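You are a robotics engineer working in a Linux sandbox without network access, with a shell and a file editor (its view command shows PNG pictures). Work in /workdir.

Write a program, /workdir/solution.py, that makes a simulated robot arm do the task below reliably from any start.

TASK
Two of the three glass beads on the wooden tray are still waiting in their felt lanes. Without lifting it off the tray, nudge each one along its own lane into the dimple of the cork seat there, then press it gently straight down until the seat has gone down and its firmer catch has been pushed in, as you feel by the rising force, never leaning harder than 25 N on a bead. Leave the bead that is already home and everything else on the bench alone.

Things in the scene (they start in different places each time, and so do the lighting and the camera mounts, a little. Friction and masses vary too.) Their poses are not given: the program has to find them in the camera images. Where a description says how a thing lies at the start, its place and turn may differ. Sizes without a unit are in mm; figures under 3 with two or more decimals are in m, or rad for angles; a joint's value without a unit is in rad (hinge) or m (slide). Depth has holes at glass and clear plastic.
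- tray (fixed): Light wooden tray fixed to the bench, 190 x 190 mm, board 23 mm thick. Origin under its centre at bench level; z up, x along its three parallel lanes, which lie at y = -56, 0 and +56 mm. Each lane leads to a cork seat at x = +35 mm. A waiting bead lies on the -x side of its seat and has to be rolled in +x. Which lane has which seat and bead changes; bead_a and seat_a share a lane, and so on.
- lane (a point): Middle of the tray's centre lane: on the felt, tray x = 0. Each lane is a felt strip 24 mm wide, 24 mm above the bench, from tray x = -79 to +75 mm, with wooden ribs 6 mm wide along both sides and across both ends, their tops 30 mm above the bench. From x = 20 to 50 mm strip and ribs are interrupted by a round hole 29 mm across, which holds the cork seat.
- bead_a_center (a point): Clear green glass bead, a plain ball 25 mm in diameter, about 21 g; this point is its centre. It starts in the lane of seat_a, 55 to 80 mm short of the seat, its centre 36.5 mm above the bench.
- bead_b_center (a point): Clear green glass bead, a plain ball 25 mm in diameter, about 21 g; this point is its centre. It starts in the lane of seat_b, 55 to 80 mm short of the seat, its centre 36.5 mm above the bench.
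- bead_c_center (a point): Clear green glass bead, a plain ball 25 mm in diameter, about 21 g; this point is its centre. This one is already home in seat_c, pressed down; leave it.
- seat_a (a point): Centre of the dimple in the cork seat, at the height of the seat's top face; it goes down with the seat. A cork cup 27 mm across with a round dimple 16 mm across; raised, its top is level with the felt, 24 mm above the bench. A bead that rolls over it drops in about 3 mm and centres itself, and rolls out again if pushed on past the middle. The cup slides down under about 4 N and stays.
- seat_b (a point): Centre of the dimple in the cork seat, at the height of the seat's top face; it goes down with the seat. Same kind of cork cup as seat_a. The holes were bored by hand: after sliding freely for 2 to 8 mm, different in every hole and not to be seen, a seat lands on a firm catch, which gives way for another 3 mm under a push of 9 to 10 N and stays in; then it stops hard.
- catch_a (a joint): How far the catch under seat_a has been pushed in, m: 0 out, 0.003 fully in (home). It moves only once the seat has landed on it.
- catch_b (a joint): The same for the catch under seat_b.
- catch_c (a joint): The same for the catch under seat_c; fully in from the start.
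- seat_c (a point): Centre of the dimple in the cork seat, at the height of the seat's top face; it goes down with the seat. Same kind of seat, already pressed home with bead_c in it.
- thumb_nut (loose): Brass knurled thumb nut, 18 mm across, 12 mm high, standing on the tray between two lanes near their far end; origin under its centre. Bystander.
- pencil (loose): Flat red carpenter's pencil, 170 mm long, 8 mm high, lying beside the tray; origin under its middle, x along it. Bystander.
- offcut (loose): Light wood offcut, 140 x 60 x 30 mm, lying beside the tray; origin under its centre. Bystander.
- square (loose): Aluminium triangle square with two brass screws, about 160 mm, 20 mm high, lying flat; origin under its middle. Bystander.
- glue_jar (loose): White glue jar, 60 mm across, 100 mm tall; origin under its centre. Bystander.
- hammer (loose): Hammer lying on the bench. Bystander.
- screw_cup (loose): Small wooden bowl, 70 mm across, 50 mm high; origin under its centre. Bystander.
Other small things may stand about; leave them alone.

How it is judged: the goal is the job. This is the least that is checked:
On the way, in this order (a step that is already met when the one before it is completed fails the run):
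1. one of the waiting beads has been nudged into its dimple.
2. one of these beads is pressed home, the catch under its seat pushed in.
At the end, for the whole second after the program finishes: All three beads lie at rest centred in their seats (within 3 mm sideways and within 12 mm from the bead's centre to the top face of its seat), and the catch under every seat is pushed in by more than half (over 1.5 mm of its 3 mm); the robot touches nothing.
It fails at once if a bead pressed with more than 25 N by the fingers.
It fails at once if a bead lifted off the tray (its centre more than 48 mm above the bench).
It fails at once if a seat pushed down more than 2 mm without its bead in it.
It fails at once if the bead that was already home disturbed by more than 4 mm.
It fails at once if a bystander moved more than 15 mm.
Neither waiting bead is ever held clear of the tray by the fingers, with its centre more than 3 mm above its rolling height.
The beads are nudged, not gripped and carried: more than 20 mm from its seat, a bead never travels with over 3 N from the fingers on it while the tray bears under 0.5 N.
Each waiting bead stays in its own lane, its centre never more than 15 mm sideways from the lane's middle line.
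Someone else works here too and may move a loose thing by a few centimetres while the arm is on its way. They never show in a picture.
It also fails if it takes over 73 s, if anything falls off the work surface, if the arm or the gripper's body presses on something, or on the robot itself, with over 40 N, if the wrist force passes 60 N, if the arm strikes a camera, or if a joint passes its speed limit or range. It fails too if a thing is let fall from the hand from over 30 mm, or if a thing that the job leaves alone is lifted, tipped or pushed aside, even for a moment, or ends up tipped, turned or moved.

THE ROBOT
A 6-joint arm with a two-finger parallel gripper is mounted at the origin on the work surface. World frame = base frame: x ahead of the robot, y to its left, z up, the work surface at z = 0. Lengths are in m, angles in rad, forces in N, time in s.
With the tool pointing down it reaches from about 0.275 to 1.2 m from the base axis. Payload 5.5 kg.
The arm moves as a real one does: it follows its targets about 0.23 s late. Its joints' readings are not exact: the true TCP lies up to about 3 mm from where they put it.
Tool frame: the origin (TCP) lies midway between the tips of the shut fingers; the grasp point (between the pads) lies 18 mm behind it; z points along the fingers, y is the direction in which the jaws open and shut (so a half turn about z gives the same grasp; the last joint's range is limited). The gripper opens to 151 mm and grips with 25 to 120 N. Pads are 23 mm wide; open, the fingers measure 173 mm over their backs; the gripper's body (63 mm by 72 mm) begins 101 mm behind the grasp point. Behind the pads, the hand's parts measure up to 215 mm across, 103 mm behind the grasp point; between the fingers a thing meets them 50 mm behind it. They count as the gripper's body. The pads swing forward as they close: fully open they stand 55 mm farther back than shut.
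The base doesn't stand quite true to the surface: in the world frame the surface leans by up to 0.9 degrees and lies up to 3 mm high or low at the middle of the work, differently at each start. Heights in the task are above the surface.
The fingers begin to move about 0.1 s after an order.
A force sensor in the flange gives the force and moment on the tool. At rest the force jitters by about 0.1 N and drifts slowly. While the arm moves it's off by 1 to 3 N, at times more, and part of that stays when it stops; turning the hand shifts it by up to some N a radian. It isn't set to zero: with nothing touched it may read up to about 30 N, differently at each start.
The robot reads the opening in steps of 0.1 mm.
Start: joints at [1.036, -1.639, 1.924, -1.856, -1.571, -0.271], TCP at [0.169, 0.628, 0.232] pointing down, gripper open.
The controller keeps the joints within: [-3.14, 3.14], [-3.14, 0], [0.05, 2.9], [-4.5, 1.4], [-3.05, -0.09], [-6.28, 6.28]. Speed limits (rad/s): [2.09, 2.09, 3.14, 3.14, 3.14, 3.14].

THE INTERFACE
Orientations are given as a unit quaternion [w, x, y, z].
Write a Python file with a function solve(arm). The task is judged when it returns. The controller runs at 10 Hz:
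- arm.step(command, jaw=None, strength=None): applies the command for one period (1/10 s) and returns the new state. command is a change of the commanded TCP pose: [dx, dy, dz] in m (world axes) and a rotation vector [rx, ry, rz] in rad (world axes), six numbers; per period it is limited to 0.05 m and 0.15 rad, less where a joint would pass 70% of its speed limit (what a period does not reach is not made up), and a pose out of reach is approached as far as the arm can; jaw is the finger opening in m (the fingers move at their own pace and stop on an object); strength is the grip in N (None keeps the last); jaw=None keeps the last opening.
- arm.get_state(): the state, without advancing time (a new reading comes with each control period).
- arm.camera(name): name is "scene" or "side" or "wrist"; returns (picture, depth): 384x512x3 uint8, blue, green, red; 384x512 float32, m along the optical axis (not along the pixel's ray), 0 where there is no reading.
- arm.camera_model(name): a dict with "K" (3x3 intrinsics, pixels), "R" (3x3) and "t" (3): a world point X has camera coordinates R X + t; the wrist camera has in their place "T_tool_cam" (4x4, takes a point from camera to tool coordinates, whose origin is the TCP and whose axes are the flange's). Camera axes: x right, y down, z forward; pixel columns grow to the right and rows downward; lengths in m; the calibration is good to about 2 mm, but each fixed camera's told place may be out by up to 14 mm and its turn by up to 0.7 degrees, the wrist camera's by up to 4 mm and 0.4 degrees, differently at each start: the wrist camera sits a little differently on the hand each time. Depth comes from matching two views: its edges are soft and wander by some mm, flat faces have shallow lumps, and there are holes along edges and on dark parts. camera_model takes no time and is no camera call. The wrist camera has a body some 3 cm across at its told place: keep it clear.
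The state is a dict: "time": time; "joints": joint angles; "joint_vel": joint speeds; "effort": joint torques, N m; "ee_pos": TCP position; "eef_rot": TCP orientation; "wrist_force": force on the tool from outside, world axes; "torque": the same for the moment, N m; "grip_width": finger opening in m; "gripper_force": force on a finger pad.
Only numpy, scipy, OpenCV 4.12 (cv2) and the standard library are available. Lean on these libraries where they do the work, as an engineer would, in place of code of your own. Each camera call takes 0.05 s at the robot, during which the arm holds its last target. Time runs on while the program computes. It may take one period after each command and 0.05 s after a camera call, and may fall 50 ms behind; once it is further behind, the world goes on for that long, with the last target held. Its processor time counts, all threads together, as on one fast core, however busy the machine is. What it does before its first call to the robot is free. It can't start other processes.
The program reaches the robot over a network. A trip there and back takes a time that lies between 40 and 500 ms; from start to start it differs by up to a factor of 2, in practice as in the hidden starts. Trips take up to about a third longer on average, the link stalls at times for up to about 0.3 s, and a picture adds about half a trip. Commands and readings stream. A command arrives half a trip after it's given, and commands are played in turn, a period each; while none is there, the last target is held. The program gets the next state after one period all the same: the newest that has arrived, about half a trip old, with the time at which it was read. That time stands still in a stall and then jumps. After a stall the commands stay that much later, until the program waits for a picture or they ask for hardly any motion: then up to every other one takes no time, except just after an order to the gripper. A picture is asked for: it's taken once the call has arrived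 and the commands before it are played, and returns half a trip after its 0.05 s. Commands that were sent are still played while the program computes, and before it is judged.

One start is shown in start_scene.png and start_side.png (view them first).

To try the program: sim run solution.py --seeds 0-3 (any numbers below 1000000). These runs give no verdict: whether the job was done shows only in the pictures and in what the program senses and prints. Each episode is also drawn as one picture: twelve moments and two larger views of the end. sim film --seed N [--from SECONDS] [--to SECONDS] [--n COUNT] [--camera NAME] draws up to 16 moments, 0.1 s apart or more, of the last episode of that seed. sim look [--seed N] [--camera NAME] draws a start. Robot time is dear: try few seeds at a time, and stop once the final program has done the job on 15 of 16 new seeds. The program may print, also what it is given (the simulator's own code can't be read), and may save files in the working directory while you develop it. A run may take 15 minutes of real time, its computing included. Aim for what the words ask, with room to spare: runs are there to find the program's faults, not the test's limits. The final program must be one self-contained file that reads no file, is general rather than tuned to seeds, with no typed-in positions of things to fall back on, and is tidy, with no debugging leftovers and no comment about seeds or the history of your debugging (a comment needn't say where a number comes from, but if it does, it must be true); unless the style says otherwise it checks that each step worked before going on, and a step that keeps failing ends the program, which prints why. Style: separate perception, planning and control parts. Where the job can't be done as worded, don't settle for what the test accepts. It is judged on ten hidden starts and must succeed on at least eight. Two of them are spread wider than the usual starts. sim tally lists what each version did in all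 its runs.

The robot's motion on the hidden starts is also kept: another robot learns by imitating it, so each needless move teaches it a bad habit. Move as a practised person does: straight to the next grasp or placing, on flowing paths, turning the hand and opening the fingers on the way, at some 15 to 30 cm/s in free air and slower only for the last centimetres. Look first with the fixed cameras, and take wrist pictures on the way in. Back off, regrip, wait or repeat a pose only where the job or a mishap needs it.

View /workdir/start_scene.png

View /workdir/start_side.png

```bash
cd /workdir; ls -la; sim --help; sim run --help; sim look --help; sim film --help; nproc; python3 -V
```

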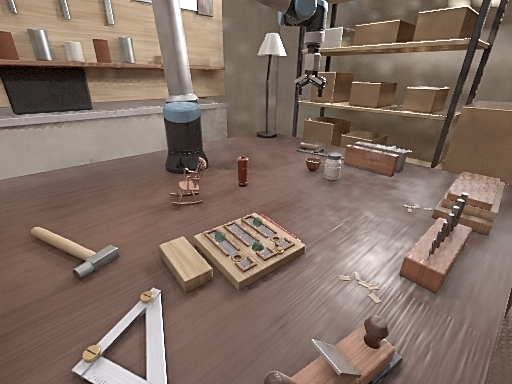

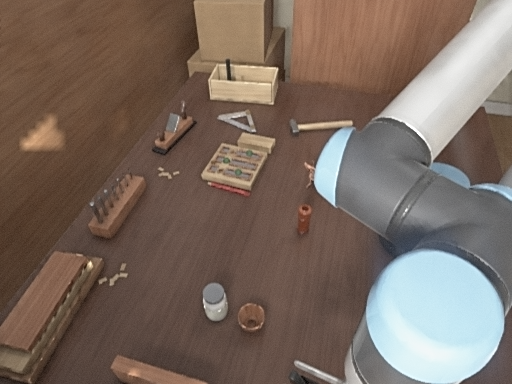

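```text
total 596
drwxr-xr-x  3 agent agent   4096 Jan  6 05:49 .
drwxr-xr-x 23 root  root    4096 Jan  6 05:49 ..
drwxr-xr-x  2 agent agent   4096 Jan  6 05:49 pics
-rw-r--r--  1 agent agent 307362 Jan  1  1970 start_scene.png
-rw-r--r--  1 agent agent 282632 Jan  1  1970 start_side.png
usage: sim [-h] {run,look,film,tally} ...

positional arguments:
  {run,look,film,tally}

options:
  -h, --help            show this help message and exit
usage: sim run [-h] [--seeds SEEDS] [--film] program

positional arguments:
  program

options:
  -h, --help     show this help message and exit
  --seeds SEEDS
  --film
usage: sim look [-h] [--seed SEED] [--camera CAMERA]

options:
  -h, --help       show this help message and exit
  --seed SEED
  --camera CAMERA
usage: sim film [-h] [--seed SEED] [--from START] [--to STOP] [--n N]
                [--camera CAMERA]

options:
  -h, --help       show this help message and exit
  --seed SEED
  --from START
  --to STOP
  --n N
  --camera CAMERA
4
Python 3.13.15
```

```bash
cd /workdir; mkdir -p data; cat > cap.py <<'E'
import numpy as np, pickle, os, glob
def solve(arm):
    d={}
    for n in ("scene","side","wrist"):
        d[n]=arm.camera(n); d[n+"_m"]=arm.camera_model(n)
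    d["s"]=arm.get_state()
    print(d["s"]); print({k:v for k,v in d.items() if k.endswith("_m")})
    i=len(glob.glob("/workdir/data/cap*.pkl"))
    pickle.dump(d,open(f"/workdir/data/cap{i}.pkl","wb"))
E
sim run cap.py --seeds 0-0; ls data pics; sim look --seed 1; sim tally
```

```text
seed 0: ran (1.92 s)
  peaks (forces smoothed over 0.04 s; joint_speed as a share of its limit): {'wrist_N': 0.03, 'joint_speed': 0.0}
  printed:
    {'time': 0.575, 'joints': array([ 1.03600046, -1.63870183,  1.92419959, -1.85630071, -1.57080123,
           -0.27100127]), 'joint_vel': array([0.0002984 , 0.00027761, 0.00018954, 0.000245  , 0.00149574,
           0.00041879]), 'effort': array([-4.88665187e-02, -4.11744509e+01, -4.70373594e+01, -4.61347960e+00,
           -9.56913884e-02, -2.13613152e-02]), 'ee_pos': array([0.16949794, 0.62752822, 0.23201238]), 'eef_rot': array([1.03854169e-06, 7.93960251e-01, 6.07969670e-01, 3.98827240e-06]), 'wrist_force': array([  4.45947986,   7.99242467, -13.54640059]), 'torque': array([ 0.20293667, -0.25659025, -0.08572842]), 'gripper_force': 0.0, 'grip_width': 0.15078}
    {'scene_m': {'K': array([[254.79260575,   0.        , 252.30856185],
           [  0.        , 254.79260575, 188.42386727],
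           [  0.        ,   0.        ,   1.        ]]), 'R': array([[ 0.6696534 ,  0.74260653,  0.00999333],
           [ 0.34202308, -0.2964231 , -0.89171383],
           [-0.65923026,  0.60055715, -0.45248931]]), 't': array([-0.30902874, -0.13505311,  1.14799468])}, 'side_m': {'K': array([[368.45505003,   0.        , 255.58933234],
           [  0.        , 368.45505003, 186.04902762],
           [  0.        ,   0.        ,   1.        ]]), 'R': array([[-0.94451384, -0.32805608,  0.01651702],
           [-0.24215581,  0.66145865, -0.70981196],
           [ 0.2219328 , -0.67442692, -0.70419753]]), 't': array([0.47313865, 0.19243753, 1.10444462])}, 'wrist_m': {'K': array([[309.22105891,   0.        , 253.58015388],
           [  0.        , 309.22105891, 179.98813397],
           [  0.        ,   0.        ,   1.        ]]), 'T_tool_cam': array([[ 1.62934793e-04, -9.41115232e-01, -3.38085925e-01,
             9.25167785e-02],
           [ 9.99999895e-01,  2.97883064e-04, -3.47271223e-04,
             1.12762683e-02],
           [ 4.27532309e-04, -3.38085833e-01,  9.41115182e-01,
            -2.23319232e-01],
           [ 0.00000000e+00,  0.00000000e+00,  0.00000000e+00,
             1.00000000e+00]])}}
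1 run
data:
cap0.pkl

pics:
picture: /workdir/pics/look_1.png
version 1, cap.py: 1 runs, on seeds 0; peak wrist force 0 N, highest fall 0 mm, largest shift of a thing to be left alone 0 mm
The program as it stands hasn't run.
```

```bash
cd /workdir; sed -i 's/^    print.*//' cap.py; sim run cap.py --seeds 1-7 | grep seed; cat > v.py <<'E'
import pickle,cv2,numpy as np
ims=[]
for i in range(8):
    d=pickle.load(open(f"data/cap{i}.pkl","rb"))
    ims.append(np.hstack([d["scene"][0],d["side"][0]]))
    for n in("scene","side"):
        m=d[n+"_m"]; print(i,n,(-m["R"].T@m["t"]).round(3),m["K"][0,0].round())
    print(d["wrist_m"]["T_tool_cam"][:3,3], d["s"]["time"])
cv2.imwrite("a.png",np.vstack([np.hstack(ims[i:i+2]) for i in range(0,8,2)]))
d=pickle.load(open(f"data/cap0.pkl","rb"))
cv2.imwrite("b.png",np.vstack([np.hstack([d[n][0] for n in("scene","side","wrist")]),np.hstack([cv2.applyColorMap(np.clip(d[n][1]*150,0,255).astype('u1'),cv2.COLORMAP_JET) for n in("scene","side","wrist")])]))
E
python3 v.py
```

View /workdir/a.png

View /workdir/b.png

```text
seed 1: ran (1.88 s)
seed 2: ran (1.8 s)
seed 3: ran (1.79 s)
seed 4: ran (1.77 s)
seed 5: ran (2.06 s)
seed 6: ran (1.75 s)
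seed 7: ran (1.86 s)
0 scene [ 1.01  -0.5    0.402] 255.0
0 side [0.248 0.773 0.907] 368.0
[ 0.09251678  0.01127627 -0.22331923] 0.575
1 scene [ 1.02  -0.515  0.351] 255.0
1 side [0.259 0.795 0.915] 368.0
[ 0.09251638  0.01127697 -0.22331582] 0.5333
2 scene [ 1.023 -0.499  0.386] 255.0
2 side [0.214 0.808 0.898] 368.0
[ 0.0925181   0.01127546 -0.22331722] 0.4583
3 scene [ 1.029 -0.474  0.389] 255.0
3 side [0.271 0.766 0.93 ] 368.0
[ 0.09251469  0.01127828 -0.22331598] 0.425
4 scene [ 1.026 -0.488  0.377] 255.0
4 side [0.244 0.793 0.943] 368.0
[ 0.09252068  0.01127422 -0.22330976] 0.4583
5 scene [ 0.999 -0.512  0.358] 255.0
5 side [0.221 0.769 0.932] 368.0
[ 0.09251396  0.01127896 -0.22331502] 0.5167
6 scene [ 1.018 -0.497  0.391] 255.0
6 side [0.255 0.786 0.924] 368.0
[ 0.09251662  0.01127669 -0.22331666] 0.4167
7 scene [ 1.02  -0.509  0.379] 255.0
7 side [0.227 0.778 0.932] 368.0
[ 0.09252111  0.01127363 -0.22331209] 0.7083
```

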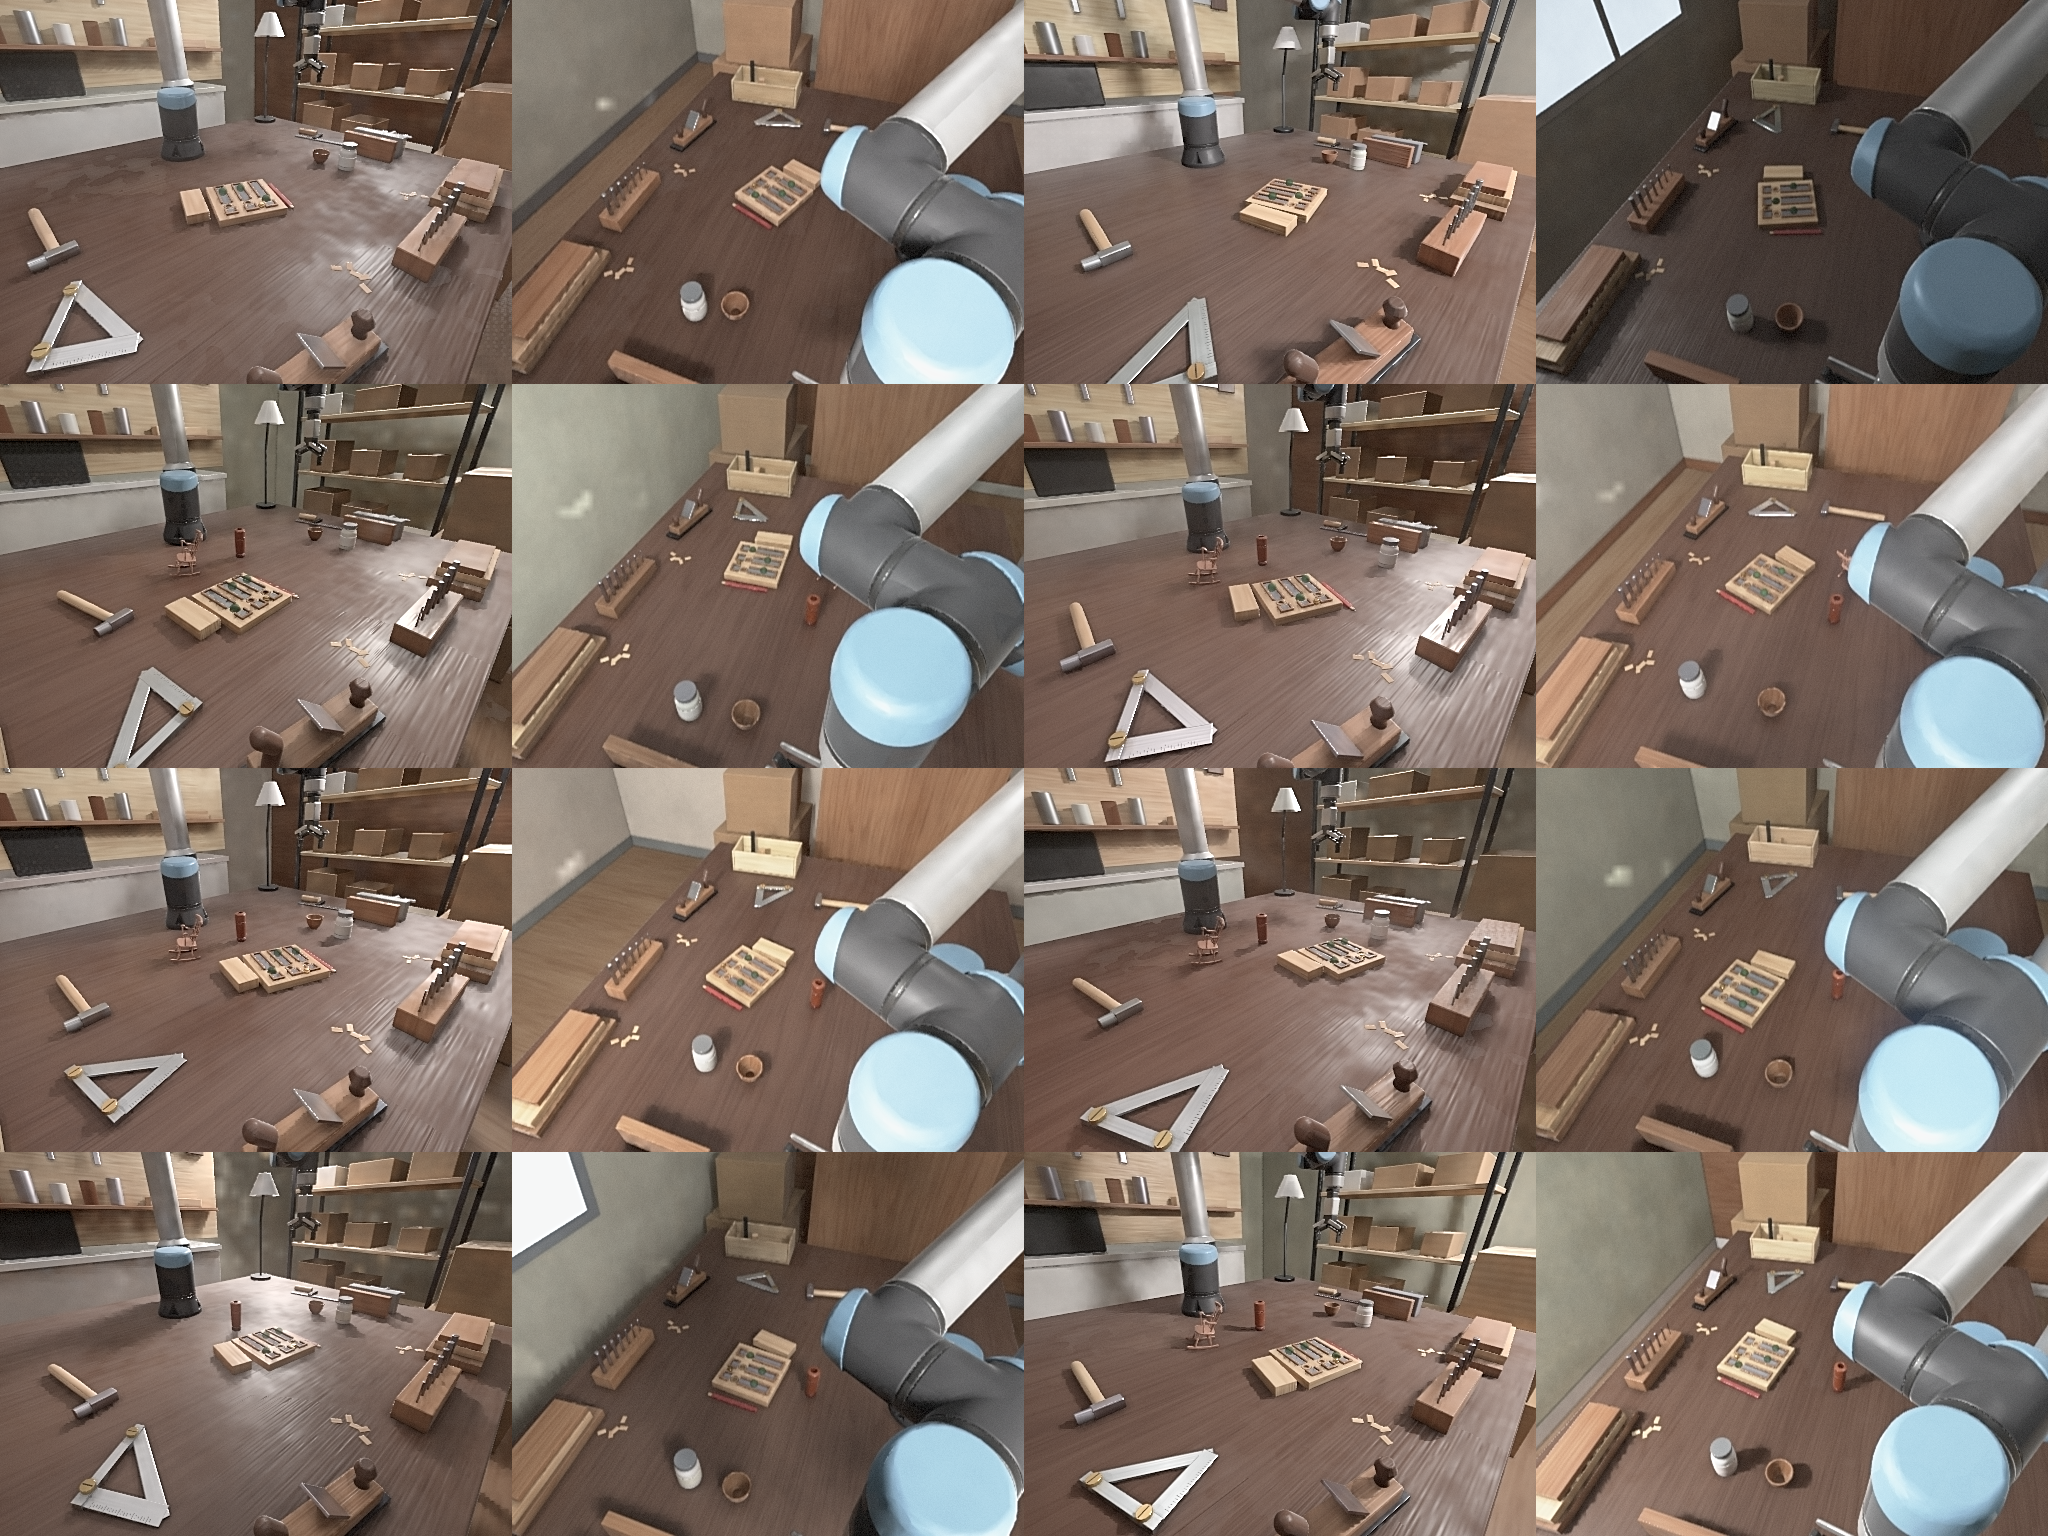

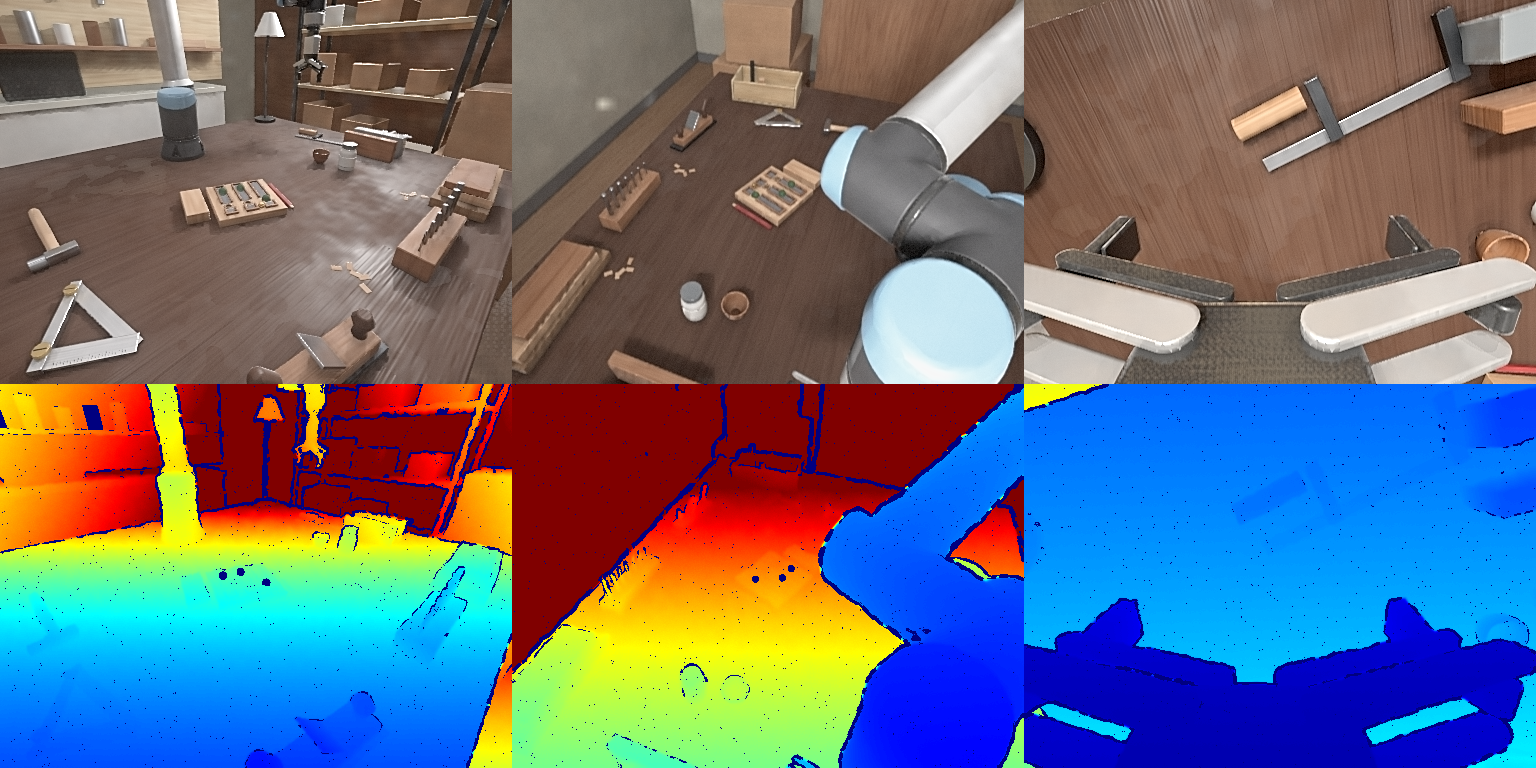

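```bash
cd /workdir; cat > v2.py <<'E'
import pickle,cv2,numpy as np
def cloud(dep,m):
    v,u=np.mgrid[:384,:512]; K=m["K"]
    P=np.stack([(u-K[0,2])/K[0,0]*dep,(v-K[1,2])/K[1,1]*dep,dep],-1)
    return (P-m["t"])@m["R"]
rows=[]
for i in range(8):
    d=pickle.load(open(f"data/cap{i}.pkl","rb")); row=[]
    for n in("scene","side"):
        m=d[n+"_m"]; im,dep=d[n]; X=cloud(dep,m)
        ok=(dep>0)&(abs(X[...,2])<.04)&(X[...,0]>.25)&(X[...,0]<.9)&(abs(X[...,1])<.45)
        Q=X[ok]; A=np.c_[Q[:,:2],np.ones(len(Q))]; k=np.ones(len(Q),bool)
        for th in(.02,.01,.005,.004,.004):
            c=np.linalg.lstsq(A[k],Q[k,2],rcond=None)[0]; k=abs(A@c-Q[:,2])<th
        print(i,n,c.round(4),(A@c-Q[:,2])[k].std().round(4))
        gx,gy=np.meshgrid(np.arange(.3,.8,.002),np.arange(.2,-.3,-.002))
        G=np.stack([gx,gy,c[0]*gx+c[1]*gy+c[2]+.025],-1)
        p=(G@m["R"].T+m["t"])@m["K"].T; uv=(p[...,:2]/p[...,2:]).astype('f4')
        H=np.where(dep>0,X[...,2]-c[0]*X[...,0]-c[1]*X[...,1]-c[2],-1).astype('f4')
        row+=[cv2.remap(im,uv,None,cv2.INTER_LINEAR),cv2.applyColorMap(np.clip(cv2.remap(H,uv,None,cv2.INTER_NEAREST)*5000+30,0,255).astype('u1'),cv2.COLORMAP_JET)]
    rows.append(np.hstack(row))
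cv2.imwrite("a.png",np.vstack([np.hstack(rows[i:i+2]) for i in range(0,8,2)]))
E
python3 v2.py
```

View /workdir/a.png

```text
0 scene [-0.0084  0.0171  0.0227] 0.0012
0 side [-0.0109  0.0151 -0.0071] 0.0019
1 scene [-0.0099  0.0054 -0.001 ] 0.0012
1 side [-0.0188 -0.0022 -0.0004] 0.002
2 scene [ 0.0175 -0.0001 -0.0181] 0.0013
2 side [ 0.0168 -0.0066 -0.0011] 0.0019
3 scene [-0.0148 -0.0023  0.0202] 0.0013
3 side [-0.0161  0.0027  0.0007] 0.0019
4 scene [ 0.0028  0.0216 -0.0044] 0.0012
4 side [ 0.0118  0.0169 -0.0152] 0.002
5 scene [0.0003 0.016  0.0038] 0.0012
5 side [ 0.006   0.0133 -0.0008] 0.002
6 scene [-0.0055  0.0036  0.0096] 0.0012
6 side [-0.0011  0.0026  0.0071] 0.0019
7 scene [-0.0048  0.0077  0.002 ] 0.0013
7 side [ 0.0012  0.0196 -0.009 ] 0.002
```

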